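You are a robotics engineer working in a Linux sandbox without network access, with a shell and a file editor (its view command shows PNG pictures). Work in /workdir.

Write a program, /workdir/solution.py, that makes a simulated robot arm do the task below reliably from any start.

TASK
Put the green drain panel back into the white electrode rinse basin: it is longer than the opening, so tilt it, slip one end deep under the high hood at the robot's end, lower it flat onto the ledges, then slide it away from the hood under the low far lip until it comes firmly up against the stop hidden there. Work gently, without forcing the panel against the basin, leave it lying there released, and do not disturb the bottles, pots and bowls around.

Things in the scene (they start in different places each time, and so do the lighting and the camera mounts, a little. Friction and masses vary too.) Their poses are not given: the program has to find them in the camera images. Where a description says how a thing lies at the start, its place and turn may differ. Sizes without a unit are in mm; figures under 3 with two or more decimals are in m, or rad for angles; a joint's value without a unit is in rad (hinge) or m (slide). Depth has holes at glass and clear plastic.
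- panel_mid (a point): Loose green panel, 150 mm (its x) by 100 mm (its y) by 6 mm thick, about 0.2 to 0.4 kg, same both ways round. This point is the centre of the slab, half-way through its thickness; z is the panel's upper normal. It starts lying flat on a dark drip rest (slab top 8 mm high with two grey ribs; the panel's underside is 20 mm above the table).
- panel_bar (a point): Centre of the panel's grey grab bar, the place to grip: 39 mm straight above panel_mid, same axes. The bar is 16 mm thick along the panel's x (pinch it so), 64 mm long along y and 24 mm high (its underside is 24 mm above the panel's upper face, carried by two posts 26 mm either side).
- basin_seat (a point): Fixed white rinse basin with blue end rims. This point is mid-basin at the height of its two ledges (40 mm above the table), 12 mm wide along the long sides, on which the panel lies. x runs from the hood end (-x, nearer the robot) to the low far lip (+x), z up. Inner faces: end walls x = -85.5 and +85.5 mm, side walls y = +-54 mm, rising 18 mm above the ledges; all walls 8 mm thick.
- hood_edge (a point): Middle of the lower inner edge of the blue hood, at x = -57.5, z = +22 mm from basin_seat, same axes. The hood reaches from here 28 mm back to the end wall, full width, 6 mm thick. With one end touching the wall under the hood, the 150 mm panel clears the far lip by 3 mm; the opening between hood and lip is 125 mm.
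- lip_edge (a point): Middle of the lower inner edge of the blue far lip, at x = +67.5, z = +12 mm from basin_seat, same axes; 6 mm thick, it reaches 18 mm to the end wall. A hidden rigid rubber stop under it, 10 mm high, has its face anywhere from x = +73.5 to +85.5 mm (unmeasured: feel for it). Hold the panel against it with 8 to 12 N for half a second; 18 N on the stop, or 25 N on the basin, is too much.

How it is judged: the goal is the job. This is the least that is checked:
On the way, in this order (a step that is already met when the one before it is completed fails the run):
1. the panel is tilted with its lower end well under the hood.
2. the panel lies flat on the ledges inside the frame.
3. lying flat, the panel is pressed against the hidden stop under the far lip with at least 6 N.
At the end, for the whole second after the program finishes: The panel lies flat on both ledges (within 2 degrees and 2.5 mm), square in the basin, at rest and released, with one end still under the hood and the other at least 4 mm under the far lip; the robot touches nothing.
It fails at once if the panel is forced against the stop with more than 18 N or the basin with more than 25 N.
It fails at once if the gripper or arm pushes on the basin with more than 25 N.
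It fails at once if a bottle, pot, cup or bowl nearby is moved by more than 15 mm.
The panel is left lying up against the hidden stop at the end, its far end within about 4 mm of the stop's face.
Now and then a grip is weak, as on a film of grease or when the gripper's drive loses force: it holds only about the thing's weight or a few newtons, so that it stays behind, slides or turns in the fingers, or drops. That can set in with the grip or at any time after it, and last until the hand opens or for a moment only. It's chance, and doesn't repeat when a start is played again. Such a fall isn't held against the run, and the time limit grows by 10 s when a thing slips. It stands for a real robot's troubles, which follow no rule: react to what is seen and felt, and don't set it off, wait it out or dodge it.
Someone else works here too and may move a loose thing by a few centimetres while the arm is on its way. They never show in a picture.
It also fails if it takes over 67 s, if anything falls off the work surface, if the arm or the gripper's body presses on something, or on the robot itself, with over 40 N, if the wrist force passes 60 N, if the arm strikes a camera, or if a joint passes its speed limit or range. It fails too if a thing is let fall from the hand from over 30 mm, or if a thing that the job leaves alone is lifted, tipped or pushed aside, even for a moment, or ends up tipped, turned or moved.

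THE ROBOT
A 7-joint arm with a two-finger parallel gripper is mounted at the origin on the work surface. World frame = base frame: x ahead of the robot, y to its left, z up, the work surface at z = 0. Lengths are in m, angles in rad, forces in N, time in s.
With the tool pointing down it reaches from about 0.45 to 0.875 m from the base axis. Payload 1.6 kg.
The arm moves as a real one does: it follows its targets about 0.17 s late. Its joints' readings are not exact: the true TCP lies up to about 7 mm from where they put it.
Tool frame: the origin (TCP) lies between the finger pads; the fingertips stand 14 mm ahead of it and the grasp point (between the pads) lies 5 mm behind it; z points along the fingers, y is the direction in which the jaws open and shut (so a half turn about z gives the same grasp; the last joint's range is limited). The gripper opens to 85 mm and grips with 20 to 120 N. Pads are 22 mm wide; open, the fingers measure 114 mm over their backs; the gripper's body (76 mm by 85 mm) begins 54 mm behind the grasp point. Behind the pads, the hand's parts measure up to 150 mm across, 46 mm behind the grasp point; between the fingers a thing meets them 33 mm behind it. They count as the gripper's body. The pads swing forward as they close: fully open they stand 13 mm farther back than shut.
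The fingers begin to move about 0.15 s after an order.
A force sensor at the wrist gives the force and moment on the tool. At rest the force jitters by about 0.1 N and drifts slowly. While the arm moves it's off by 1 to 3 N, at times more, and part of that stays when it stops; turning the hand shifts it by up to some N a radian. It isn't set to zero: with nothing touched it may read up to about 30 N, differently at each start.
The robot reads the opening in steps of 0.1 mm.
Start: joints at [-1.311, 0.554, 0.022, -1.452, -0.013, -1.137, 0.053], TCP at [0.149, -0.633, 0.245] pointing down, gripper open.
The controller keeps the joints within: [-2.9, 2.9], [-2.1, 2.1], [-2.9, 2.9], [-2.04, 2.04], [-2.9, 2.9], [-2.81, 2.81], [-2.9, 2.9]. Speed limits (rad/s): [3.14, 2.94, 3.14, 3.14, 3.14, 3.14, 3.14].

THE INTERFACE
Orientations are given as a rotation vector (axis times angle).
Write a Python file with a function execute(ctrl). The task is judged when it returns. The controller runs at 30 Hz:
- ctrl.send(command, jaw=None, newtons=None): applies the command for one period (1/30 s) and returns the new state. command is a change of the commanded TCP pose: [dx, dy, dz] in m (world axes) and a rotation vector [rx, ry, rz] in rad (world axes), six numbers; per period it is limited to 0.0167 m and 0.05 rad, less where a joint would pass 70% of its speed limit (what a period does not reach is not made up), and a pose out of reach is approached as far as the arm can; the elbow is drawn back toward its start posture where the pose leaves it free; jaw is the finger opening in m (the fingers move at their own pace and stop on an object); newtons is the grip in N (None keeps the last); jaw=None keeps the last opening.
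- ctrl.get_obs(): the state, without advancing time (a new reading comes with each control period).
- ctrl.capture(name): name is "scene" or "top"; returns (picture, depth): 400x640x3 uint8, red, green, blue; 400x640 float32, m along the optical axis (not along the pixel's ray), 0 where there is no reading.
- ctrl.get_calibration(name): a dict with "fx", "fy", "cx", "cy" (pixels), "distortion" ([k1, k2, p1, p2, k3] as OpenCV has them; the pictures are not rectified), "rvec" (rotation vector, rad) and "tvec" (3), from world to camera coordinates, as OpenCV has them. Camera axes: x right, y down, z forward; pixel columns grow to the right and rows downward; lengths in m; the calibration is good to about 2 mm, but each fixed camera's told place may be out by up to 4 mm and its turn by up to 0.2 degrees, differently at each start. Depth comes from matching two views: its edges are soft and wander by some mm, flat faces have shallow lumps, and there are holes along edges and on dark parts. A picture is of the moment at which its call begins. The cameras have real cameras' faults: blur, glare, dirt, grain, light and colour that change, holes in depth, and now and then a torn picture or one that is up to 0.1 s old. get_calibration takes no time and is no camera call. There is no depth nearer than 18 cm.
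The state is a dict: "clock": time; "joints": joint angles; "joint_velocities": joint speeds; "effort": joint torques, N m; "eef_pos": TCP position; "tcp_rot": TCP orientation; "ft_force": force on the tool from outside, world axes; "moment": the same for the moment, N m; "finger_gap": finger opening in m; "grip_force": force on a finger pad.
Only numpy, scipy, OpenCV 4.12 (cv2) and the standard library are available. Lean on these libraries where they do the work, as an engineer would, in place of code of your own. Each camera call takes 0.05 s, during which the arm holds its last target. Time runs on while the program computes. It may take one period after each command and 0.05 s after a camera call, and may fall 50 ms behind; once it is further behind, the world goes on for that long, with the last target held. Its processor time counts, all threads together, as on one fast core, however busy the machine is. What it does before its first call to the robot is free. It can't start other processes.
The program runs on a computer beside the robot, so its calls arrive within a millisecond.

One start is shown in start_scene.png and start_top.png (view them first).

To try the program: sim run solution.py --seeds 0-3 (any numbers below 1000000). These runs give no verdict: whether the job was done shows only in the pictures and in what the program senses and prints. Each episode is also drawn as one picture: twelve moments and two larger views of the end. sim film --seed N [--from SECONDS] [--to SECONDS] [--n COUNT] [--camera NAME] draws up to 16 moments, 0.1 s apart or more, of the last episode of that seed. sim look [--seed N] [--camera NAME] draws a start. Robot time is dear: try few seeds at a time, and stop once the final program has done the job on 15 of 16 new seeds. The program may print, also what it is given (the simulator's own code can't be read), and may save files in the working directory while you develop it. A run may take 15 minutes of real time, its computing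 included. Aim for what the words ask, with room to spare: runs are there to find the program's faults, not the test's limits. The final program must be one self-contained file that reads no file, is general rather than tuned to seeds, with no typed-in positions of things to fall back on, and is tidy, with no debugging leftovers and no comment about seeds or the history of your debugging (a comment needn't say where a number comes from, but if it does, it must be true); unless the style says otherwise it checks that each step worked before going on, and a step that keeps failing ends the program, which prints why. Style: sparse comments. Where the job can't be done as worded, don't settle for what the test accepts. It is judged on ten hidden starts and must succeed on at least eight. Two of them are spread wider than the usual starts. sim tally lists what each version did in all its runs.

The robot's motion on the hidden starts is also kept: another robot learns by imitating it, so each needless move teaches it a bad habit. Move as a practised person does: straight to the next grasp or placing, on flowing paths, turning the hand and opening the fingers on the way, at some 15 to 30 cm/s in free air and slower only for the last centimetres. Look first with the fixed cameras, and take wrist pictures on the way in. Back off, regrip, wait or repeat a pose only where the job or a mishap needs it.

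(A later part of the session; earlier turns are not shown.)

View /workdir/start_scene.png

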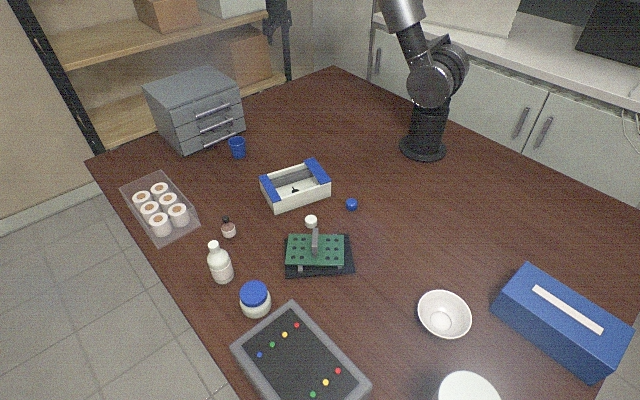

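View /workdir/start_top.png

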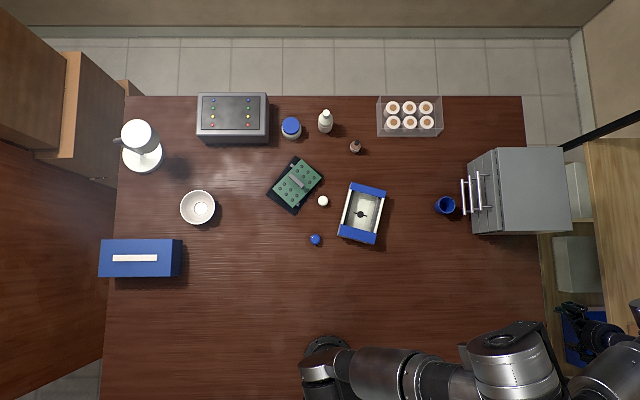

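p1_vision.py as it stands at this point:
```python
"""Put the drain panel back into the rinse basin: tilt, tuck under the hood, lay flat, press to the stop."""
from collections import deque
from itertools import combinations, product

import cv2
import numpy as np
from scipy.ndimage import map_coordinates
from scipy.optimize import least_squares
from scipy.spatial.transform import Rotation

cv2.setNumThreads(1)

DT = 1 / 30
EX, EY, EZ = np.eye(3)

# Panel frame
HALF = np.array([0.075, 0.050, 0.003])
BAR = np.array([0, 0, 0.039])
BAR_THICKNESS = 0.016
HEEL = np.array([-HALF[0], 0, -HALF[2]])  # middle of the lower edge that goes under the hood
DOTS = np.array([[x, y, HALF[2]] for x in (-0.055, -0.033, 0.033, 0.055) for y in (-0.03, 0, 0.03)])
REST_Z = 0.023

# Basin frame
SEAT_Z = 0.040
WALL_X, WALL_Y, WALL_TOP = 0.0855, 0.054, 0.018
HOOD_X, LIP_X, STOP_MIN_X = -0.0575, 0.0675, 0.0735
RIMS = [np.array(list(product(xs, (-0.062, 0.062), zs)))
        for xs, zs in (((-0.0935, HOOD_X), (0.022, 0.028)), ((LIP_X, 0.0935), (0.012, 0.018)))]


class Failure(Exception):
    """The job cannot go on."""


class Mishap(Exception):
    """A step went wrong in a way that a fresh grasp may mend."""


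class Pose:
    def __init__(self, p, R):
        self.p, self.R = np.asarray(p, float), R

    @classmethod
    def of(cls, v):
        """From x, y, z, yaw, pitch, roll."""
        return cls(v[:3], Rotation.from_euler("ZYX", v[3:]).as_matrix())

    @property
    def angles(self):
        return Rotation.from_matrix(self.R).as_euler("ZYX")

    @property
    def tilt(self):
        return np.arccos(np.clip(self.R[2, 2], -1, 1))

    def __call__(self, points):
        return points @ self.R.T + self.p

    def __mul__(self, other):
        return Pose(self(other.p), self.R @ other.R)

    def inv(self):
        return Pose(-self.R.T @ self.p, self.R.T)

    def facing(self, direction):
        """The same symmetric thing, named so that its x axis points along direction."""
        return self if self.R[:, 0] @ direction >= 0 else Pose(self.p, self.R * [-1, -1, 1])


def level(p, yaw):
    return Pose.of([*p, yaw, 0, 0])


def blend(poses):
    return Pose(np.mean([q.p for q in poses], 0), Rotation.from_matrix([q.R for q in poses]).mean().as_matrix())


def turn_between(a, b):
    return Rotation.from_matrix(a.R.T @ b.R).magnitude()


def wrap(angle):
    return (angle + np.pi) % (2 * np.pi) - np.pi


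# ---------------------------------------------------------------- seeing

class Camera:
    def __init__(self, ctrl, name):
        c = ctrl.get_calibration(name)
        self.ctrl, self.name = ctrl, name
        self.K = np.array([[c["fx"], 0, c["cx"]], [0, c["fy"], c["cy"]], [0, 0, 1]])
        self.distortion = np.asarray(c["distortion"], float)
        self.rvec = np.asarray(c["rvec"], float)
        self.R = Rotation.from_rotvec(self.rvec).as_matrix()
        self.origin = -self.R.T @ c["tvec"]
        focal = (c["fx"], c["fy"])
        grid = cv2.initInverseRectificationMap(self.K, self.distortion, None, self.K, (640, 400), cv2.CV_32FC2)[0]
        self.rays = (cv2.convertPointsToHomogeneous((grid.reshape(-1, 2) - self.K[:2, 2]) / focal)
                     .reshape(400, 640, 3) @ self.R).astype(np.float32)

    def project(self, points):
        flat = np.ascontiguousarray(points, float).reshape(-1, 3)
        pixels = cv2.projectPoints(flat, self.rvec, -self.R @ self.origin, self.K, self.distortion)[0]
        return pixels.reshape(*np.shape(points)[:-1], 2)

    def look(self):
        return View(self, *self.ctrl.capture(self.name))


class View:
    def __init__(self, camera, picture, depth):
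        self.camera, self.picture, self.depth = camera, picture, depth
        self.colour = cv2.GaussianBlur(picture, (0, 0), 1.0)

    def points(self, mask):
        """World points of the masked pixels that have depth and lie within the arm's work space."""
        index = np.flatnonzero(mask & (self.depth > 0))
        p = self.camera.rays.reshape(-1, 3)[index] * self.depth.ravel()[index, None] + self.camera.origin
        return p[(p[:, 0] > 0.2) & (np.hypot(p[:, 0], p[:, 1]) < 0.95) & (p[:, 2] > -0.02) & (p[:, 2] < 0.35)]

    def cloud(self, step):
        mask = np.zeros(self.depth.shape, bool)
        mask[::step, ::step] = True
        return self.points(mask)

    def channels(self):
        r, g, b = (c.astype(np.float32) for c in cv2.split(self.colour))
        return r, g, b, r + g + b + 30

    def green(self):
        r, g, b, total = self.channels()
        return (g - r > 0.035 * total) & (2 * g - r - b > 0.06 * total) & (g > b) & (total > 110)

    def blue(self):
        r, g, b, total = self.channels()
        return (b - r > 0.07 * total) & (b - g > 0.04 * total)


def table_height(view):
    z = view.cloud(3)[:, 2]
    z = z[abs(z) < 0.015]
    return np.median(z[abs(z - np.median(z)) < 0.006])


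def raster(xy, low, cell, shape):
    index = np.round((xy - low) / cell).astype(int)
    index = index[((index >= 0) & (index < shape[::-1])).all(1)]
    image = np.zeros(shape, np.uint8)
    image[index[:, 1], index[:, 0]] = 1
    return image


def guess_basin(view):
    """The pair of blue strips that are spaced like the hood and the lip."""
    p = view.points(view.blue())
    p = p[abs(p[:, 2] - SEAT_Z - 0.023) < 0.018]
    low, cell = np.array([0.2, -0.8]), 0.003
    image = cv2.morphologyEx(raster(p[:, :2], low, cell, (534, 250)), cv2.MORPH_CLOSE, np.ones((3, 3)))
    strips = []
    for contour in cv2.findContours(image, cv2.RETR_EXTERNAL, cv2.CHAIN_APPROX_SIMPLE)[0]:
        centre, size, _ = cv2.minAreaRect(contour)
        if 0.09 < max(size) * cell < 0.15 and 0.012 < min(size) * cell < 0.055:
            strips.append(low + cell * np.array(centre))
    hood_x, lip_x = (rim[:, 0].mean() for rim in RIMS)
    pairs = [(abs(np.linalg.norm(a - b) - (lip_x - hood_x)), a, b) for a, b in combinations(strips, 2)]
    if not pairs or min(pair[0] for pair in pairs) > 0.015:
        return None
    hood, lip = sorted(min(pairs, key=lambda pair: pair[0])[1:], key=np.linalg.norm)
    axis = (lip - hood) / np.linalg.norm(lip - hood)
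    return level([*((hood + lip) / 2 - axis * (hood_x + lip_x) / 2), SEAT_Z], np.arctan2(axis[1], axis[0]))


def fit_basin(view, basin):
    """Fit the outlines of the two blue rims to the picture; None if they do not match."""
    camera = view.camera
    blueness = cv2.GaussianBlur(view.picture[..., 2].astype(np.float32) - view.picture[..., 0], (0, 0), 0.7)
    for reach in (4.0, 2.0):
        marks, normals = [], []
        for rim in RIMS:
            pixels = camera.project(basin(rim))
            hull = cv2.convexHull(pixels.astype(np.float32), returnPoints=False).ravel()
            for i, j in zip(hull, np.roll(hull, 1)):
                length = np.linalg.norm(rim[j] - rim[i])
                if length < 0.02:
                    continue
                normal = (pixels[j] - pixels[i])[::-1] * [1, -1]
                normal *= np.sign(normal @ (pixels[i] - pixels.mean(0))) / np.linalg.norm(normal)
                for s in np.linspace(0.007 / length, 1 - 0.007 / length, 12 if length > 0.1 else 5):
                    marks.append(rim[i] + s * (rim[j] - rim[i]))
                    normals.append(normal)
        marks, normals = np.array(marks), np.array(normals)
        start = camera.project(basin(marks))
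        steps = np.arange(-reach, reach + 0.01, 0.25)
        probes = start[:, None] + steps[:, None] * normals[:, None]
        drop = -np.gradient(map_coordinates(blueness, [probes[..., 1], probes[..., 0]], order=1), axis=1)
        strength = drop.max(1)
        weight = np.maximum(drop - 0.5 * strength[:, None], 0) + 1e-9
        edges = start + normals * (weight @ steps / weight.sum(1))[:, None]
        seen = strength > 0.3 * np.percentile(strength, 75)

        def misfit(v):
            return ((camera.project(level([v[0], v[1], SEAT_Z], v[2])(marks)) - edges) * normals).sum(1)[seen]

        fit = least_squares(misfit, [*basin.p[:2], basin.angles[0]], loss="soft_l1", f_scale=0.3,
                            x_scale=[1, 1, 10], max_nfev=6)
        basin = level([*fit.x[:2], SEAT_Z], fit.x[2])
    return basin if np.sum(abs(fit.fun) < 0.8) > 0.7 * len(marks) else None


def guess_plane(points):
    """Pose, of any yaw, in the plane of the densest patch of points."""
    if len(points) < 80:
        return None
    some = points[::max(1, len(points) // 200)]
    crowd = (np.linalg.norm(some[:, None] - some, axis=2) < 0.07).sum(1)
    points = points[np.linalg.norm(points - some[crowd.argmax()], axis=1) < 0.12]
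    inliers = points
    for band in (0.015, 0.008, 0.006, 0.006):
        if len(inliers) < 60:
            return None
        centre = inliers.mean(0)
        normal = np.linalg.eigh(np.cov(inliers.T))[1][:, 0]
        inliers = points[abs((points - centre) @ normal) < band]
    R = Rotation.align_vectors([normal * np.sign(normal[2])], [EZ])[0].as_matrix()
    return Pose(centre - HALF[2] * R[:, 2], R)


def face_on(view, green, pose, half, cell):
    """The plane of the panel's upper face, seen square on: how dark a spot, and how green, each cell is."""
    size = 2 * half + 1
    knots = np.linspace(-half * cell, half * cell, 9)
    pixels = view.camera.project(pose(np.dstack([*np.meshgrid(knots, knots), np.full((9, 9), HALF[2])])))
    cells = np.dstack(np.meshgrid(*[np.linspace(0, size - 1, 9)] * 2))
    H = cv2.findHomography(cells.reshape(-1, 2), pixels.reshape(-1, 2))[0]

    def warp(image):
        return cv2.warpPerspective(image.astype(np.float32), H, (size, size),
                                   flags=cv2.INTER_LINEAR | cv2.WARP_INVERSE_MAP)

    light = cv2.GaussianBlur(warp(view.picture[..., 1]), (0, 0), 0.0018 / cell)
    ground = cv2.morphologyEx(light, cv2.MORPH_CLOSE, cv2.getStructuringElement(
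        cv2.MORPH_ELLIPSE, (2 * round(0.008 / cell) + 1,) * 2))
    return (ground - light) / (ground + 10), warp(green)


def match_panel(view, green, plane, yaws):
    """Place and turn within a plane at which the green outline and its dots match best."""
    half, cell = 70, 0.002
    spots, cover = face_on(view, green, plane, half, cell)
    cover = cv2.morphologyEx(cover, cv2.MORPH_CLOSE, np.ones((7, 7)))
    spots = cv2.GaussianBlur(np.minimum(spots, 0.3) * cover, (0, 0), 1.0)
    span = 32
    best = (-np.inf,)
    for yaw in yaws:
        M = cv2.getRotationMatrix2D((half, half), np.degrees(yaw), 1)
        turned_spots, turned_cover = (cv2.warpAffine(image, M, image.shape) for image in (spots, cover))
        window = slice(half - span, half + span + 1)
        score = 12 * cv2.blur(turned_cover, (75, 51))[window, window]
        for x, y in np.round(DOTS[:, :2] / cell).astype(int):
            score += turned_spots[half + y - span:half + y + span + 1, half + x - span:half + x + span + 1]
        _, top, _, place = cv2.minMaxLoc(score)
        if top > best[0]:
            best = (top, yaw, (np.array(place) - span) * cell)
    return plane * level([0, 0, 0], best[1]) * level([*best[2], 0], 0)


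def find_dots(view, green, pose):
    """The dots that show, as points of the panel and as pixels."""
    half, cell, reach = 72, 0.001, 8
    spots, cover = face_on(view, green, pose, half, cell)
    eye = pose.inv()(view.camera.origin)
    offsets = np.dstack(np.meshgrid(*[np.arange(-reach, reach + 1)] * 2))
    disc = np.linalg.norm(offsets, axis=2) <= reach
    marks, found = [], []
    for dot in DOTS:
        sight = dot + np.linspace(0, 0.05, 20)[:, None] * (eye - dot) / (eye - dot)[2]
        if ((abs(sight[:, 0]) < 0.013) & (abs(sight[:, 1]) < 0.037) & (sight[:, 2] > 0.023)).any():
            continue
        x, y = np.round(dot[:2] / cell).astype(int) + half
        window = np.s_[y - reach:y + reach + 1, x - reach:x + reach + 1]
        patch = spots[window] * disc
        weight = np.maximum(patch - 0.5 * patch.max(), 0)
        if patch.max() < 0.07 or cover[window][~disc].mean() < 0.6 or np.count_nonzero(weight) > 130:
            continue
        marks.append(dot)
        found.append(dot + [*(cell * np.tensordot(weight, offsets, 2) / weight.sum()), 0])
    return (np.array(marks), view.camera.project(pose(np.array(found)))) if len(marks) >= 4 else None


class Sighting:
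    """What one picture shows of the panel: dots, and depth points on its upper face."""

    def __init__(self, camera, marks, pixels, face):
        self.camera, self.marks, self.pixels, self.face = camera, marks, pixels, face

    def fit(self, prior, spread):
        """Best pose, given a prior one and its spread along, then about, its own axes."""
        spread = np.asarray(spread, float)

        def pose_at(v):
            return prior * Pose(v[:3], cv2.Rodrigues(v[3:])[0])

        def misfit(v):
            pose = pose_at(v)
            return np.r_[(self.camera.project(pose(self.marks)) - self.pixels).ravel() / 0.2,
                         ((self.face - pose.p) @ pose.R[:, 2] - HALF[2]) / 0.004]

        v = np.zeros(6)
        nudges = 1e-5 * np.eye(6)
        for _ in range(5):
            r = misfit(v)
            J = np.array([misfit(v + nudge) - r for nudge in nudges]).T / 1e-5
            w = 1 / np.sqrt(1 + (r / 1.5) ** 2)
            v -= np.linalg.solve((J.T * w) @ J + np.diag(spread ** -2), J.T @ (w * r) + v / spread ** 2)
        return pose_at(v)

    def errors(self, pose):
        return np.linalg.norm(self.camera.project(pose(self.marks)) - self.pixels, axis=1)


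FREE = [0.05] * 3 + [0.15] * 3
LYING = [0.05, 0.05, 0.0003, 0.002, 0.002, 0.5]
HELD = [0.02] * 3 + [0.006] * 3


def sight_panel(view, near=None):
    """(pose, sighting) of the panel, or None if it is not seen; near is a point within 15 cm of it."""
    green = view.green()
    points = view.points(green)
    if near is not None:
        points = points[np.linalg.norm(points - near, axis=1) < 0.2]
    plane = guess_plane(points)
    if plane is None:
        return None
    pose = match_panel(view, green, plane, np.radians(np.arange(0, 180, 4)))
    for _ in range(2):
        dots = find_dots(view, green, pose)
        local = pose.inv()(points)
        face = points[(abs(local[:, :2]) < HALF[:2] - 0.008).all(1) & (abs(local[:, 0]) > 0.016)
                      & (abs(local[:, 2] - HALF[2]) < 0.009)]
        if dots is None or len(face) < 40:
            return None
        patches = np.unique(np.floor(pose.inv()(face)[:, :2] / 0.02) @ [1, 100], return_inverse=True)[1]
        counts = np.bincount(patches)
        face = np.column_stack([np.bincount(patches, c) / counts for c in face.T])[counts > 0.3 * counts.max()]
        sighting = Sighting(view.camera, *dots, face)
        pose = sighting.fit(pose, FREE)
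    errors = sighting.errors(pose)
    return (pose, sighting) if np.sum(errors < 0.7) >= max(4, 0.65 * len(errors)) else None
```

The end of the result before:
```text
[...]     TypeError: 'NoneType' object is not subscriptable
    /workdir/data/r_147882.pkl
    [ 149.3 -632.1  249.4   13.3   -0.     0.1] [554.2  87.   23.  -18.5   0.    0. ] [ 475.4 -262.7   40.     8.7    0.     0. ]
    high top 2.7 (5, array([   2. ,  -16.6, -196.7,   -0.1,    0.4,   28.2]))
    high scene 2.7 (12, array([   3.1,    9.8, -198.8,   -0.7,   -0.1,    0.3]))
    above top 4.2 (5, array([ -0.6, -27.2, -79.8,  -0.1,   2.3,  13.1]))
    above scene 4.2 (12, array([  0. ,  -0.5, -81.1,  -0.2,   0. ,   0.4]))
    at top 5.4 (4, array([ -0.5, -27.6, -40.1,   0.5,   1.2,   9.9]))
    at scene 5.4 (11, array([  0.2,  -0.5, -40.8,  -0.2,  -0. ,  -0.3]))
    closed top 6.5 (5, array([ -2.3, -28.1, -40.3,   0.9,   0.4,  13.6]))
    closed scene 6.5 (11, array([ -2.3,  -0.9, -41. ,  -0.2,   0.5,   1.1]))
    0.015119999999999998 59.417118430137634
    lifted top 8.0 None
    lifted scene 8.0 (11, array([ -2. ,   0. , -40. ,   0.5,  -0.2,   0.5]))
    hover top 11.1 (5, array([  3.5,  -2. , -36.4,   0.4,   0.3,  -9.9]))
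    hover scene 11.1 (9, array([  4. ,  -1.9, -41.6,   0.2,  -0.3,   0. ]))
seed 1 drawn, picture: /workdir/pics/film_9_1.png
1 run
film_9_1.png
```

```bash
cd /workdir; cat > v4.py <<'E'
import sys,pickle
from p1_vision import *
r=pickle.load(open(sys.argv[1],'rb'))
class C:
    def get_calibration(s,n): return r['cal'][n]
cams={n:Camera(C(),n) for n in r['cal']}
T=[]
for n,o,(im,dep) in r['pics']:
    v=View(cams[n],im,dep); s=sight_panel(v)
    c=s[0].p if s else o['eef_pos']-[0,0,.03]
    u,w=np.clip(cams[n].project(c).astype(int),60,[580,340])
    t=cv2.resize(im[w-60:w+60,u-60:u+60,::-1],None,fx=3,fy=3,interpolation=cv2.INTER_CUBIC)
    if s:
        px=lambda p:((p-[u-60,w-60]+.5)*3-.5).round().astype(np.int32)
        cv2.polylines(t,[px(cams[n].project(s[0](HALF*[[1,1,1],[1,-1,1],[-1,-1,1],[-1,1,1]])))],True,(0,0,255))
        for p in px(s[1].pixels): cv2.circle(t,tuple(map(int,p)),2,(0,255,255),-1)
    cv2.putText(t,f"{n} {o['clock']:.1f}",(5,20),0,.6,(255,255,255),2); T.append(t)
T=T[-25:]
T+=[T[0]*0]*(-len(T)%5)
cv2.imwrite('z.png',np.vstack([np.hstack(T[i:i+5]) for i in range(0,len(T),5)]))
E
python3 v4.py data/r_147882.pkl
```

View /workdir/z.png

View /workdir/pics/film_9_1.png

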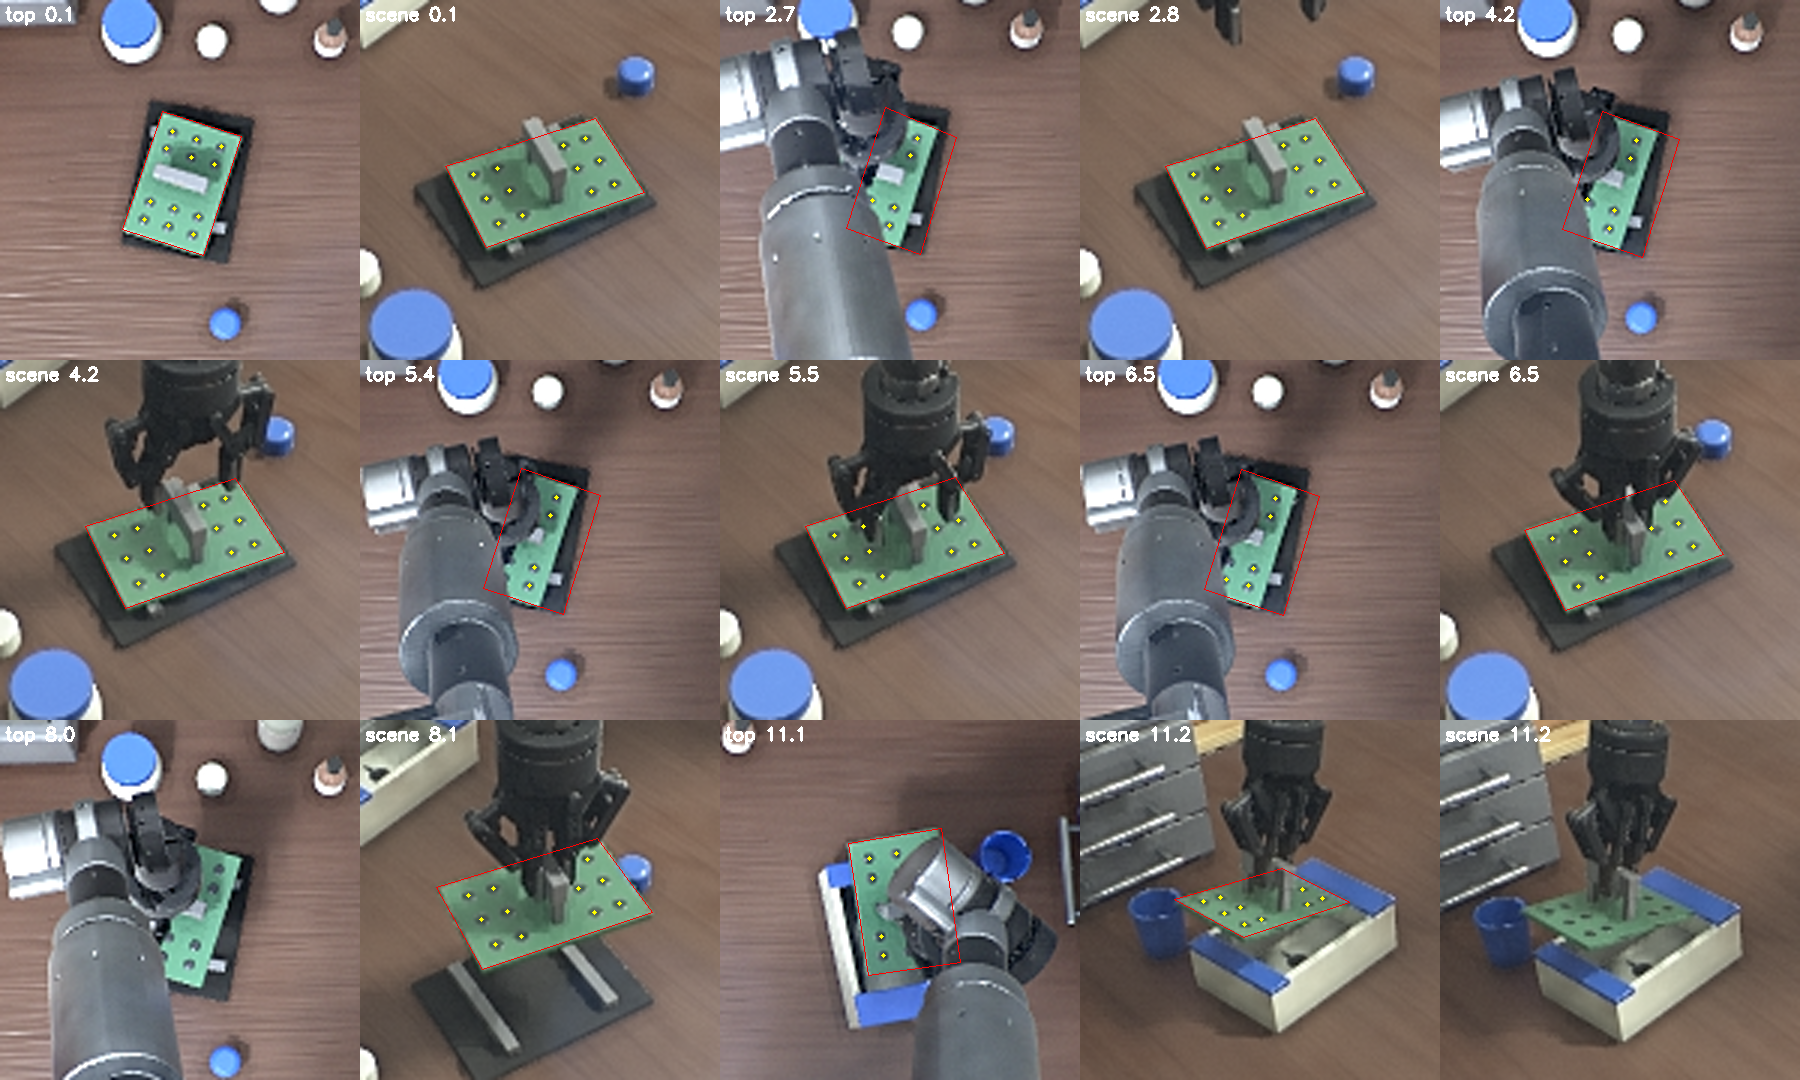

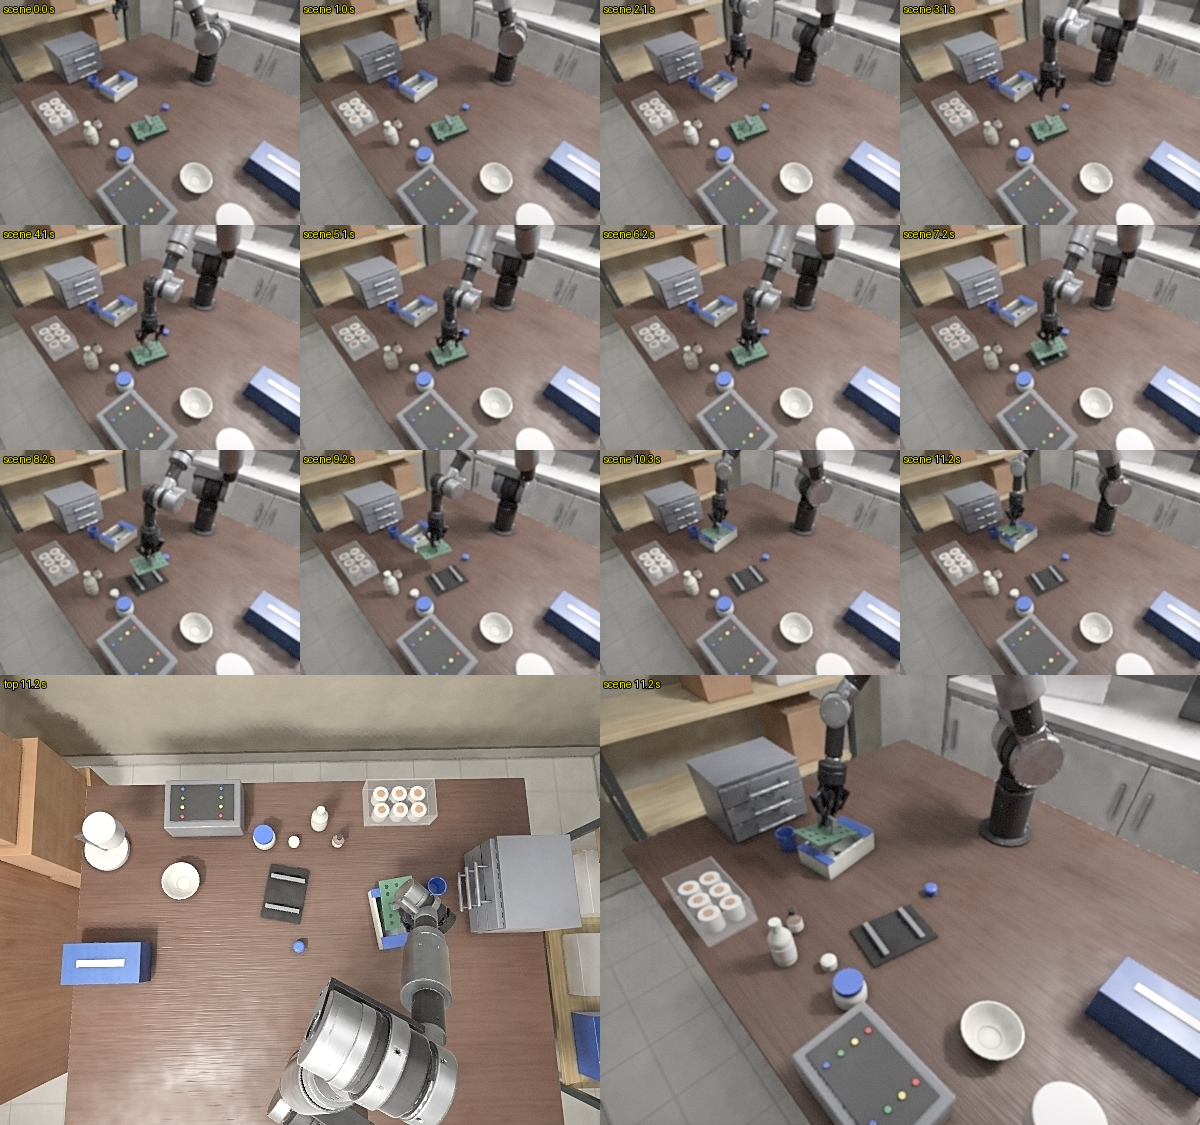

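```bash
cd /workdir; python3 - <<'E'
s=open('p1_vision.py').read()
s=s[:s.index('def face_on(')]
s=s.replace('''        self.colour = cv2.GaussianBlur(picture, (0, 0), 1.0)
''','''        r, g, b = (c.astype(np.float32) for c in cv2.split(cv2.GaussianBlur(picture, (0, 0), 1.0)))
        total = r + g + b + 30
        self.green = (g - r > 0.035 * total) & (2 * g - r - b > 0.06 * total) & (g > b) & (total > 110)
        self.blue = (b - r > 0.07 * total) & (b - g > 0.04 * total)
''')
a=s.index('\n    def channels'); b=s.index('\n\ndef table_height')
s=s[:a]+s[b:]
s=s.replace('view.blue()','view.blue')
s+='''def face_on(view, pose, half, cell):
    """The plane of the panel's upper face seen square on: dark spots, green cells and hidden cells."""
    size = 2 * half + 1
    knots = np.linspace(-half * cell, half * cell, 7)
    points = pose(np.dstack([*np.meshgrid(knots, knots), np.full((7, 7), HALF[2])]))
    cells = np.dstack(np.meshgrid(*[np.linspace(0, size - 1, 7)] * 2))
    H = cv2.findHomography(cells.reshape(-1, 2), view.camera.project(points).reshape(-1, 2))[0]

    def warp(image, how=cv2.INTER_LINEAR):
        return cv2.warpPerspective(image.astype(np.float32), H, (size, size), flags=how | cv2.WARP_INVERSE_MAP)

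    light = cv2.GaussianBlur(warp(view.picture[..., 1]), (0, 0), 0.0018 / cell)
    ground = cv2.morphologyEx(light, cv2.MORPH_CLOSE, cv2.getStructuringElement(
        cv2.MORPH_ELLIPSE, (2 * round(0.008 / cell) + 1,) * 2))
    centre, axis = points[3, 3], view.camera.R[2]
    along = (np.arange(size) - half) * cell
    plane_depth = (centre - view.camera.origin) @ axis + np.add.outer(*np.outer((axis @ pose.R)[1::-1], along))
    hidden = warp(view.depth, cv2.INTER_NEAREST) < plane_depth - 0.02
    return (ground - light) / (ground + 10), warp(view.green), hidden


def match_panel(view, plane, yaws, reach):
    """Place and turn within a plane at which the green outline and its dots match best."""
    cell = 0.002
    span = round(reach / cell)
    half = span + 40
    spots, green, hidden = face_on(view, plane, half, cell)
    green = cv2.morphologyEx(green, cv2.MORPH_CLOSE, np.ones((7, 7)))
    spots = cv2.GaussianBlur(np.minimum(spots, 0.3) * green * ~hidden, (0, 0), 1.0)
    cover = (2 * green - 1) * ~hidden
    window = slice(half - span, half + span + 1)
    best = (-np.inf,)
    for yaw in yaws:
        M = cv2.getRotationMatrix2D((half, half), np.degrees(yaw), 1)
        turned_spots, turned_cover = (cv2.warpAffine(image, M, image.shape) for image in (spots, cover))
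        score = 6 * cv2.blur(turned_cover, (75, 51))[window, window]
        for x, y in np.round(DOTS[:, :2] / cell).astype(int):
            score += turned_spots[half + y - span:half + y + span + 1, half + x - span:half + x + span + 1]
        _, top, _, place = cv2.minMaxLoc(score)
        if top > best[0]:
            best = (top, yaw, (np.array(place) - span) * cell)
    return plane * level([0, 0, 0], best[1]) * level([*best[2], 0], 0)


class Sighting:
    """What one picture shows of a panel that is close to pose: dots, and depth points on its upper face."""

    def __init__(self, view, pose):
        self.camera = view.camera
        half, cell, reach = 72, 0.001, 8
        spots, green, hidden = face_on(view, pose, half, cell)
        offsets = np.dstack(np.meshgrid(*[np.arange(-reach, reach + 1)] * 2))
        disc = np.linalg.norm(offsets, axis=2) <= reach
        marks, found = [], []
        for dot in DOTS:
            x, y = np.round(dot[:2] / cell).astype(int) + half
            window = np.s_[y - reach:y + reach + 1, x - reach:x + reach + 1]
            patch = spots[window] * disc
            if patch.max() > 0.06 and green[window][~disc].mean() > 0.7 and hidden[window][disc].mean() < 0.25:
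                weight = np.maximum(patch - 0.6 * patch.max(), 0)
                marks.append(dot)
                found.append(dot + [*(cell * np.tensordot(weight, offsets, 2) / weight.sum()), 0])
        self.marks = np.reshape(marks, (-1, 3))
        self.pixels = self.camera.project(pose(np.array(found))) if found else None
        face = pose.inv()(view.points(view.green))
        face = face[(abs(face[:, :2]) < HALF[:2] - 0.008).all(1) & (abs(face[:, 0]) > 0.016)
                    & (abs(face[:, 2] - HALF[2]) < 0.009)]
        self.usable = len(marks) >= 3 and len(face) >= 30
        if self.usable:
            patches = np.unique(np.floor(face[:, :2] / 0.02) @ [1, 100], return_inverse=True)[1]
            counts = np.bincount(patches)
            means = np.column_stack([np.bincount(patches, c) / counts for c in face.T])
            self.face = pose(means[counts > 0.4 * counts.max()])

    def misfit(self, pose):
        return np.r_[(self.camera.project(pose(self.marks)) - self.pixels).ravel() / 0.2,
                     ((self.face - pose.p) @ pose.R[:, 2] - HALF[2]) / 0.004]

    def errors(self, pose):
        return np.linalg.norm(self.camera.project(pose(self.marks)) - self.pixels, axis=1)


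# Spread of a prior pose along, then about, its own axes
FREE = np.array([0.05, 0.05, 0.05, 0.15, 0.15, 0.15])
LYING = np.array([0.05, 0.05, 0.0003, 0.002, 0.002, 0.15])
HELD = np.array([0.02, 0.02, 0.02, 0.012, 0.006, 0.008])


def fit_panel(views, prior, spread, starts=None):
    """Pose of the panel from its dots and depth, or None if the pictures do not bear it out."""
    def pose_at(v):
        return prior * Pose(v[:3], cv2.Rodrigues(v[3:])[0])

    def misfit(v):
        pose = pose_at(v)
        return np.concatenate([s.misfit(pose) for s in sightings])

    v = np.zeros(6)
    starts = starts or [prior] * len(views)
    for _ in range(2):
        sightings = [s for s in map(Sighting, views, starts) if s.usable]
        if not sightings:
            return None
        for _ in range(4):
            r = misfit(v)
            J = np.array([misfit(v + nudge) - r for nudge in 1e-5 * np.eye(6)]).T / 1e-5
            w = 1 / np.sqrt(1 + (r / 1.5) ** 2)
            v -= np.linalg.solve((J.T * w) @ J + np.diag(spread ** -2), J.T @ (w * r) + v / spread ** 2)
        starts = [pose_at(v)] * len(views)
    errors = np.concatenate([s.errors(starts[0]) for s in sightings])
    return starts[0] if np.sum(errors < 0.7) >= max(5, 0.65 * len(errors)) else None


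def track_panel(views, prior, spread):
    """The panel within about a centimetre of where it is expected."""
    return fit_panel(views, prior, spread, [match_panel(view, prior, [0.0], 0.012) for view in views])


def search_panel(view):
    """The panel wherever it is, bar side up; put exactly on the drip rest if that is where it lies."""
    plane = guess_plane(view.points(view.green))
    if plane is None:
        return None
    pose = fit_panel([view], match_panel(view, plane, np.radians(np.arange(0, 180, 4)), 0.06), FREE)
    if pose is not None and pose.tilt < 0.05 and abs(pose.p[2] - REST_Z) < 0.005:
        return fit_panel([view], level([*pose.p[:2], REST_Z], pose.angles[0]), LYING, [pose])
    return pose
'''
open('p1_vision.py','w').write(s)
E
cat > t2.py <<'E'
import sys,pickle,time
from p1_vision import *
np.set_printoptions(precision=1,suppress=True,linewidth=200)
f=lambda q: q and np.r_[q.p*1e3,np.degrees(q.angles)]
r=pickle.load(open(sys.argv[1],'rb'))
class C:
    def get_calibration(s,n): return r['cal'][n]
cams={n:Camera(C(),n) for n in r['cal']}
vs=[View(cams[n],*p) for n,o,p in r['pics']]
for v in vs[:2]: v.camera.origin[2]-=table_height(v)
g=guess_basin(vs[0]); B=[fit_basin(v,g) for v in vs[:2]]; basin=blend(B)
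for v,b in zip(vs,B): v.camera.origin+=basin.p-b.p
mount=Pose([0, 0, -0.005], np.array([[0, 1, 0], [1, 0, 0], [0, 0, -1.0]]))
for i,(n,o,p) in enumerate(r['pics']):
    h=(Pose(o["eef_pos"], Rotation.from_rotvec(o["tcp_rot"]).as_matrix())*mount).facing(EX)
    t=time.process_time(); s=search_panel(vs[i]); t1=time.process_time()
    e=h*level(-BAR,0); k=track_panel([vs[i]],e,HELD); t2=time.process_time(); k2=track_panel(vs[i-1:i+1],e,HELD) if i and n=='scene' else None
    print(n,round(o['clock'],2),f(s and h.inv()*s.facing(EX)),f(k and h.inv()*k),f(k2 and h.inv()*k2),int((t1-t)*1e3),int((t2-t1)*1e3))
E
export OMP_NUM_THREADS=1; python3 t2.py data/r_147882.pkl
cat > t3.py <<'E'
import sys,pickle,numpy as np
from scipy.spatial.transform import Rotation as R
np.set_printoptions(precision=1,suppress=True,linewidth=200)
r=pickle.load(open(sys.argv[1],'rb'))['rows']; a,b,k=map(float,sys.argv[2:5]); k=int(k)
yaw=np.radians(float(sys.argv[5])) if len(sys.argv)>5 else 0; B=R.from_euler('z',yaw).as_matrix()
p=r[0][2]['eef_pos'].copy(); F0=r[0][2]['ft_force'];M0=r[0][2]['moment']
for i,(c,j,o) in enumerate(r):
    p+=c[:3]
    if a<=o['clock']<=b and i%k==0: print(f"{o['clock']:.2f}",o['eef_pos']@B*1e3,(p-o['eef_pos'])@B*1e3,'F',(o['ft_force']-F0)@B,'M',(o['moment']-M0)@B*100,f"gap {o['finger_gap']*1e3:.1f} g {o['grip_force']:.0f}",np.round(o['joints'][[3,5,6]],2).tolist())
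E
python3 t3.py data/r_147882.pkl 0 12 4
```

```text
top 0.1 [ 559.8  607.4 -227.5  -31.9   -0.    -0.1] None None 29 2
scene 0.15 [ 559.4  605.6 -227.6  -32.    -0.1   -0.1] None None 30 2
top 2.7 None None None 21 2
scene 2.75 [   2.9    5.8 -197.7   -0.6   -0.1    0. ] None None 30 2
top 4.2 None None None 22 2
scene 4.25 [  0.5   0.1 -80.3  -0.2  -0.    0.1] None None 30 3
top 5.4 None None None 22 8
scene 5.45 [  0.6   0.1 -40.1  -0.1  -0.    0.1] [  0.4  -0.4 -40.7  -0.   -0.1  -0. ] [  0.7   0.8 -39.4  -0.2   0.    0.1] 32 9
top 6.5 None None None 23 8
scene 6.55 [ -1.9  -0.5 -40.1   0.4   0.1   0.1] [ -2.2  -1.1 -41.    0.2   0.2   0.4] [ -1.7   0.7 -39.    0.    0.2   0.6] 32 9
top 8.0 [ -2.8 -21.  -42.1  -1.8 -12.2  84.8] None None 23 8
scene 8.05 [ -2.2  -0.3 -40.5   0.4  -0.1   0.5] [ -2.3  -0.4 -40.6   0.3   0.    0.3] [ -2.    0.8 -39.4   0.2   0.1   0.5] 24 9
top 11.1 [  3.5  -1.9 -34.4   0.5  -0.  -14.4] [  3.4  -1.9 -40.5   0.1  -0.   -0. ] None 23 8
scene 11.15 [  4.   -1.9 -41.6   0.2  -0.3   0. ] [  3.9  -2.  -41.6   0.1  -0.1  -0. ] [  3.3  -2.4 -41.9   0.1  -0.1  -0.1] 23 8
scene 11.2 [  4.1  -1.7 -41.4   0.2  -0.3  -0. ] [  3.8  -1.9 -41.6   0.   -0.1  -0. ] [  4.1  -1.7 -41.4   0.1  -0.2  -0. ] 24 9
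0.23 [ 149.2 -632.1  244.4] [ 0.  0. -0.] F [0. 0. 0.] M [0. 0. 0.] gap 85.4 g 0 [-1.45, -1.14, 0.05]
0.37 [ 149.3 -632.1  244.4] [ 2.9  5.2 -0.2] F [ 0.  -0.4  0. ] M [-3.5 -0.1  0.6] gap 84.0 g 0 [-1.45, -1.14, 0.05]
0.50 [ 151.5 -627.4  243.4] [12.8 22.  -0.1] F [-0.6 -0.1  0.5] M [-5.8  4.1  1.1] gap 66.2 g 0 [-1.47, -1.13, 0.06]
0.63 [ 161.8 -608.7  242.4] [24.7 42.9 -0.7] F [-1.1 -0.8 -1. ] M [-7.   5.   1.8] gap 60.1 g 0 [-1.51, -1.11, 0.1]
0.77 [ 182.  -574.3  241.6] [31.4 56.  -1.9] F [-0.3  0.1 -0.7] M [-2.9  3.1  0.4] gap 60.1 g 0 [-1.59, -1.08, 0.17]
0.90 [ 208.  -530.   240.9] [32.4 59.7 -3.1] F [-0.4  0.2 -0.1] M [-1.5  1.6  2. ] gap 60.1 g 0 [-1.68, -1.04, 0.27]
1.03 [ 235.1 -482.8  239.6] [32.2 60.5 -3.7] F [-1.2 -1.   1.3] M [-0.2 -1.3  0.9] gap 60.1 g 0 [-1.76, -1.0, 0.38]
1.17 [ 262.2 -435.   237.8] [32.1 60.6 -3.9] F [-1.8 -1.  -1.7] M [0.3 0.7 1.1] gap 60.1 g 0 [-1.84, -0.98, 0.51]
1.30 [ 288.9 -387.2  235.8] [32.5 60.7 -3.9] F [-1.  -0.2  1.6] M [-0.1 -0.1  2. ] gap 60.1 g 0 [-1.9, -0.95, 0.65]
1.43 [ 315.6 -339.5  233.9] [32.8 60.9 -4. ] F [ 2.   1.1 -1.6] M [0.2 0.5 2.2] gap 60.1 g 0 [-1.95, -0.93, 0.8]
1.57 [ 342.6 -291.7  232. ] [32.7 61.1 -4. ] F [-1.   0.4 -0.4] M [-1.8  0.   2.3] gap 60.1 g 0 [-1.99, -0.92, 0.95]
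1.70 [ 369.7 -243.9  230. ] [32.7 61.2 -4. ] F [-1.7 -1.  -0.6] M [-0.6 -1.1  2.8] gap 60.1 g 0 [-2.0, -0.91, 1.11]
1.83 [ 396.4 -196.4  228.4] [32.9 61.7 -4.3] F [-0.3  0.3  2.2] M [-2.  -1.   2.8] gap 60.1 g 0 [-2.01, -0.91, 1.28]
1.97 [ 422.3 -148.2  226.4] [34.  61.4 -4.3] F [-1.   1.   0.4] M [-1.7  0.2  4.1] gap 60.1 g 0 [-2.0, -0.9, 1.44]
2.10 [ 449.9 -100.8  224.6] [33.4 62.  -4.4] F [-0.8 -0.1 -0.3] M [-1.1 -1.7  4. ] gap 60.1 g 0 [-1.98, -0.91, 1.6]
2.23 [476.9 -53.1 222.7] [33.5 62.2 -4.5] F [ 1.3  0.3 -0.8] M [-0.1 -3.3  3. ] gap 60.1 g 0 [-1.94, -0.91, 1.76]
2.37 [503.7  -5.5 220.8] [30.7 57.4 -4.4] F [-0.1  0.4  0.7] M [ 0.2 -1.5  5.6] gap 60.1 g 0 [-1.89, -0.93, 1.9]
2.50 [527.6  38.  218.6] [21.6 40.3 -3.2] F [0.3 1.1 0.2] M [ 5.  -3.6  2. ] gap 60.1 g 0 [-1.83, -0.95, 2.01]
2.63 [543.6  68.5 216.5] [10.4 18.2 -1.4] F [-0.2  0.7  0.4] M [ 5.3 -4.1  5.2] gap 60.1 g 0 [-1.78, -0.96, 2.09]
2.87 [552.6  85.6 216. ] [ 1.6  1.5 -1.2] F [-0.9  0.1 -0.1] M [ 0.6 -2.1  5.2] gap 60.1 g 0 [-1.76, -0.97, 2.13]
3.00 [553.7  85.4 216.1] [ 0.5  1.6 -6.8] F [-1.3 -0.4  0.3] M [-0.5 -2.4  4.9] gap 60.1 g 0 [-1.75, -0.97, 2.13]
3.13 [555.3  85.6 211.9] [ -1.1   1.4 -20. ] F [-1.2 -0.3  1.1] M [-2.3 -3.3  4.1] gap 60.1 g 0 [-1.75, -0.96, 2.13]
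3.27 [555.3  86.1 196.3] [ -1.1   0.9 -32.5] F [-0.9  0.   0. ] M [-1.  -1.5  3.6] gap 60.1 g 0 [-1.77, -0.93, 2.13]
3.40 [555.1  86.3 170.8] [ -0.9   0.8 -37.7] F [-0.6 -0.8  0.4] M [-0.9 -1.7  4.9] gap 60.1 g 0 [-1.79, -0.87, 2.13]
3.53 [554.7  86.2 141.5] [ -0.5   0.8 -31.7] F [-3.1 -0.3 -0.4] M [-1.1 -0.6  4.7] gap 60.1 g 0 [-1.81, -0.81, 2.13]
3.67 [554.1  86.1 116.7] [  0.2   0.9 -17.9] F [-1.5 -0.1 -1.2] M [-1.2 -1.9  4.7] gap 60.1 g 0 [-1.83, -0.76, 2.13]
3.80 [553.8  86.2 102.8] [ 0.5  0.9 -5.8] F [-0.6 -0.4 -0.5] M [ 0.2 -3.   4.1] gap 60.1 g 0 [-1.83, -0.73, 2.13]
3.93 [554.3  86.4  99.2] [-0.1  0.6 -2.2] F [-1.3 -0.2 -0.3] M [-2.9 -3.   5.8] gap 60.1 g 0 [-1.84, -0.72, 2.12]
4.07 [554.6  86.5  99. ] [-0.4  0.5 -2. ] F [-0.9 -0.1  0.2] M [-0.5 -1.8  4.4] gap 60.1 g 0 [-1.84, -0.72, 2.12]
4.20 [554.1  86.5  98.4] [ 0.1  0.5 -1.4] F [-1.  -0.4  0.1] M [-2.5 -1.2  4.9] gap 60.1 g 0 [-1.84, -0.72, 2.12]
4.43 [553.8  86.4  97.7] [ 0.4  0.6 -2.4] F [-1.1 -0.3  0.2] M [-0.2 -1.1  4.9] gap 60.1 g 0 [-1.84, -0.72, 2.12]
4.57 [554.5  86.6  96.2] [ -0.3   0.5 -10.1] F [-0.8 -0.3  0.4] M [-2.2 -0.8  4.7] gap 60.1 g 0 [-1.84, -0.72, 2.11]
4.70 [555.8  86.8  89.1] [ -1.6   0.2 -17.7] F [-0.3 -0.9  0.1] M [-2.4 -1.7  3.4] gap 60.1 g 0 [-1.84, -0.7, 2.11]
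4.83 [554.8  86.7  75.4] [ -0.6   0.4 -15.2] F [-1.  -0.2  0.2] M [-1.  -1.   3.9] gap 60.1 g 0 [-1.84, -0.68, 2.11]
4.97 [553.9  86.5  63.4] [ 0.3  0.5 -6.3] F [-1.2 -1.  -0.1] M [-1.8 -2.9  4.3] gap 60.1 g 0 [-1.85, -0.65, 2.11]
5.10 [553.9  86.5  58.6] [ 0.3  0.6 -1.6] F [-1.  -0.1 -0.2] M [-1.4  0.   4.1] gap 60.1 g 0 [-1.85, -0.64, 2.11]
5.23 [554.3  86.5  58.3] [-0.1  0.5 -1.3] F [-0.9 -0.   0.2] M [-0.9 -1.8  4.2] gap 60.1 g 0 [-1.85, -0.64, 2.1]
5.37 [554.2  86.5  58.3] [ 0.1  0.5 -1.3] F [-1.  -0.2  0.2] M [-0.1 -2.4  2.8] gap 60.1 g 0 [-1.85, -0.64, 2.1]
5.60 [553.7  86.4  57.7] [ 0.6  0.6 -0.7] F [-1.1 -0.2  0.1] M [-1.4  0.3  4. ] gap 60.1 g 0 [-1.85, -0.64, 2.1]
5.73 [554.1  86.5  57.8] [ 0.2  0.5 -0.8] F [-1.1 -0.2  0.1] M [-1.7 -1.8  4.8] gap 49.3 g 0 [-1.85, -0.64, 2.1]
5.87 [554.3  86.5  57.8] [-0.   0.5 -0.8] F [-0.9 -0.3  0.1] M [-0.2 -2.4  3.7] gap 29.3 g 0 [-1.85, -0.64, 2.1]
6.00 [554.7  86.5  58.1] [-0.5  0.5 -1. ] F [-0.4 -0.7 -1.3] M [ -2.6 -14.    3.4] gap 15.1 g 59 [-1.84, -0.64, 2.1]
6.13 [554.7  86.6  58. ] [-0.4  0.5 -1. ] F [-0.5 -0.3  2.3] M [ -1.5 -10.7   4.5] gap 15.1 g 59 [-1.84, -0.64, 2.09]
6.27 [554.7  86.6  58. ] [-0.5  0.5 -1. ] F [-0.9 -0.4  3.3] M [-4.8 -7.   3.7] gap 15.1 g 59 [-1.84, -0.64, 2.09]
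6.40 [554.7  86.5  58. ] [-0.5  0.5 -1. ] F [-1.2 -0.5  4.4] M [-4.3  0.6  4.2] gap 15.1 g 59 [-1.84, -0.64, 2.09]
6.63 [554.7  86.6  58. ] [-0.4  0.5 -1. ] F [-1.  -0.4  5.3] M [-6.9 -8.5  3.5] gap 15.1 g 60 [-1.84, -0.64, 2.09]
6.77 [554.6  86.6  58. ] [-0.4  0.5  1.8] F [ 0.  -0.5  1.6] M [ -4.9 -25.4   4.5] gap 15.1 g 59 [-1.84, -0.64, 2.09]
6.90 [552.8  86.5  58.9] [ 1.4  0.6 12.6] F [-1.1 -0.3 -3.1] M [ 1.2 -1.4  5.5] gap 15.1 g 58 [-1.84, -0.65, 2.09]
7.03 [552.6  86.4  68.7] [ 1.6  0.7 24.4] F [-0.9 -0.2 -3. ] M [-0.4 -2.4  5. ] gap 15.1 g 58 [-1.84, -0.67, 2.09]
7.17 [553.8  86.5  89.3] [ 0.4  0.5 29.6] F [-1.5  0.7 -2.8] M [ 1.1 -3.9  4.3] gap 15.1 g 58 [-1.83, -0.71, 2.08]
7.30 [554.5  86.7 114.1] [-0.3  0.4 26.3] F [-1.1 -1.4 -2.7] M [ 1.2 -2.1  5.4] gap 15.1 g 58 [-1.81, -0.76, 2.08]
7.43 [554.9  86.8 136.3] [-0.7  0.2 15.9] F [-0.9 -0.3 -1.4] M [-0.1 -2.4  4.8] gap 15.1 g 58 [-1.8, -0.8, 2.08]
7.57 [554.9  86.8 149.9] [-0.6  0.2  5. ] F [-1.3 -0.6 -1.9] M [ 1.2 -1.9  3.1] gap 15.1 g 58 [-1.79, -0.83, 2.08]
7.70 [554.4  86.6 154.3] [-0.2  0.4  0.8] F [-1.  -0.5 -2. ] M [ 0.9 -3.3  4.6] gap 15.1 g 58 [-1.79, -0.84, 2.08]
7.83 [554.   86.5 154.8] [0.2 0.6 0.2] F [-1.1 -0.2 -2.1] M [ 0.5 -1.   4.6] gap 15.1 g 58 [-1.78, -0.84, 2.08]
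7.97 [554.   86.5 155. ] [0.2 0.6 0. ] F [-0.8 -0.3 -2.3] M [ 0.4 -3.7  4.9] gap 15.1 g 58 [-1.78, -0.85, 2.08]
8.20 [554.2  86.5 155.6] [-0.1 -0.  -0.7] F [-0.8 -0.1 -2.3] M [ 1.  -2.5  4.4] gap 15.1 g 58 [-1.78, -0.85, 2.08]
8.33 [554.3  86.2 155.9] [-1.  -5.6 -1.3] F [-1.1 -0.4 -2.3] M [-1.4 -1.9  5.3] gap 15.1 g 58 [-1.78, -0.85, 2.08]
8.47 [553.8  82.6 155.7] [ -2.7 -16.9  -1.9] F [-0.7  0.5 -2.5] M [ 6.3 -3.2  4.1] gap 15.1 g 58 [-1.79, -0.84, 2.06]
8.60 [551.6  69.1 154.8] [ -3.6 -24.9  -2.1] F [-1.4  1.1 -2.8] M [ 4.5 -0.2  3.7] gap 15.1 g 58 [-1.81, -0.82, 2.03]
8.73 [548.9  49.1 153.9] [ -4.3 -27.9  -2.4] F [-0.4 -0.4 -2.6] M [4.  0.6 4. ] gap 15.1 g 58 [-1.83, -0.79, 1.97]
8.87 [545.6  26.8 152.8] [ -4.6 -28.5  -2.7] F [-1.3 -0.8 -2.4] M [2.5 2.5 3.5] gap 15.1 g 58 [-1.86, -0.76, 1.91]
9.00 [542.2   3.9 151.7] [ -4.8 -28.6  -2.8] F [-1.  -0.5 -2.7] M [2.2 4.2 4.1] gap 15.1 g 58 [-1.88, -0.73, 1.84]
9.13 [538.5 -19.5 150.5] [ -5.  -28.2  -2.9] F [-1.2  0.2 -1.7] M [3.7 7.5 2.8] gap 15.1 g 58 [-1.91, -0.7, 1.76]
9.27 [534.6 -43.8 149.3] [ -4.9 -26.9  -3. ] F [-0.9  0.1 -2.3] M [ 2.2 10.4  3.6] gap 15.1 g 58 [-1.93, -0.67, 1.68]
9.40 [530.7 -66.7 148. ] [ -4.9 -27.   -3.1] F [-1.2  0.3 -2.8] M [ 2.7 12.1  2.1] gap 15.1 g 58 [-1.95, -0.64, 1.6]
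9.53 [526.7 -89.7 146.7] [ -5.  -27.2  -3.1] F [-1.3  0.2 -2.3] M [ 2.2 14.2  2.5] gap 15.1 g 58 [-1.96, -0.61, 1.51]
9.67 [ 522.6 -112.8  145.4] [ -5.  -27.3  -3.1] F [-0.2 -0.4 -2.1] M [ 1.7 15.7  1.3] gap 15.1 g 58 [-1.97, -0.59, 1.41]
9.80 [ 518.4 -135.9  144. ] [ -5.1 -27.4  -3.1] F [-0.4 -0.7 -0.5] M [ 1.3 17.3  1.4] gap 15.1 g 58 [-1.98, -0.57, 1.31]
9.93 [ 514.1 -159.   142.6] [ -5.1 -27.5  -3.1] F [-0.3  0.1 -2.4] M [ 1.3 20.8  1.2] gap 15.1 g 58 [-1.99, -0.55, 1.21]
10.07 [ 509.8 -182.2  141.3] [ -5.2 -27.7  -3.2] F [ 0.2  0.1 -2.1] M [ 1.9 23.3  0.3] gap 15.1 g 58 [-1.99, -0.54, 1.11]
10.20 [ 505.  -205.4  140.4] [ -4.7 -27.3  -3.6] F [-0.4  0.3 -0.7] M [-1.7 24.3 -0.4] gap 15.1 g 59 [-1.99, -0.53, 1.0]
10.33 [ 499.9 -227.7  138.9] [ -3.  -22.4  -3.2] F [ 0.2 -1.  -2.2] M [-2.2 26.9 -0.5] gap 15.1 g 59 [-1.99, -0.53, 0.9]
10.47 [ 496.2 -246.4  137.7] [ -1.  -11.9  -2.5] F [-0.5 -0.8 -2. ] M [-7.5 27.5 -1.2] gap 15.1 g 59 [-1.98, -0.53, 0.82]
10.60 [ 494.2 -257.4  137.1] [ 0.8 -2.3 -1.9] F [-0.  -0.6 -2.2] M [-9.5 31.  -1.8] gap 15.1 g 59 [-1.98, -0.53, 0.77]
10.73 [ 494.2 -260.   136.7] [ 0.7  0.3 -1.5] F [-0.7 -0.3 -2.1] M [-5.  30.6 -0.4] gap 15.1 g 59 [-1.97, -0.53, 0.75]
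10.87 [ 495.1 -259.6  136.3] [-0.2 -0.  -1.2] F [-0.6  0.2 -2. ] M [-3.5 29.6 -0.4] gap 15.1 g 59 [-1.97, -0.53, 0.74]
11.00 [ 495.  -260.2  136.1] [-0.   0.5 -1. ] F [-0.5 -0.2 -2. ] M [-3.7 29.7 -0.2] gap 15.1 g 59 [-1.97, -0.53, 0.73]
```

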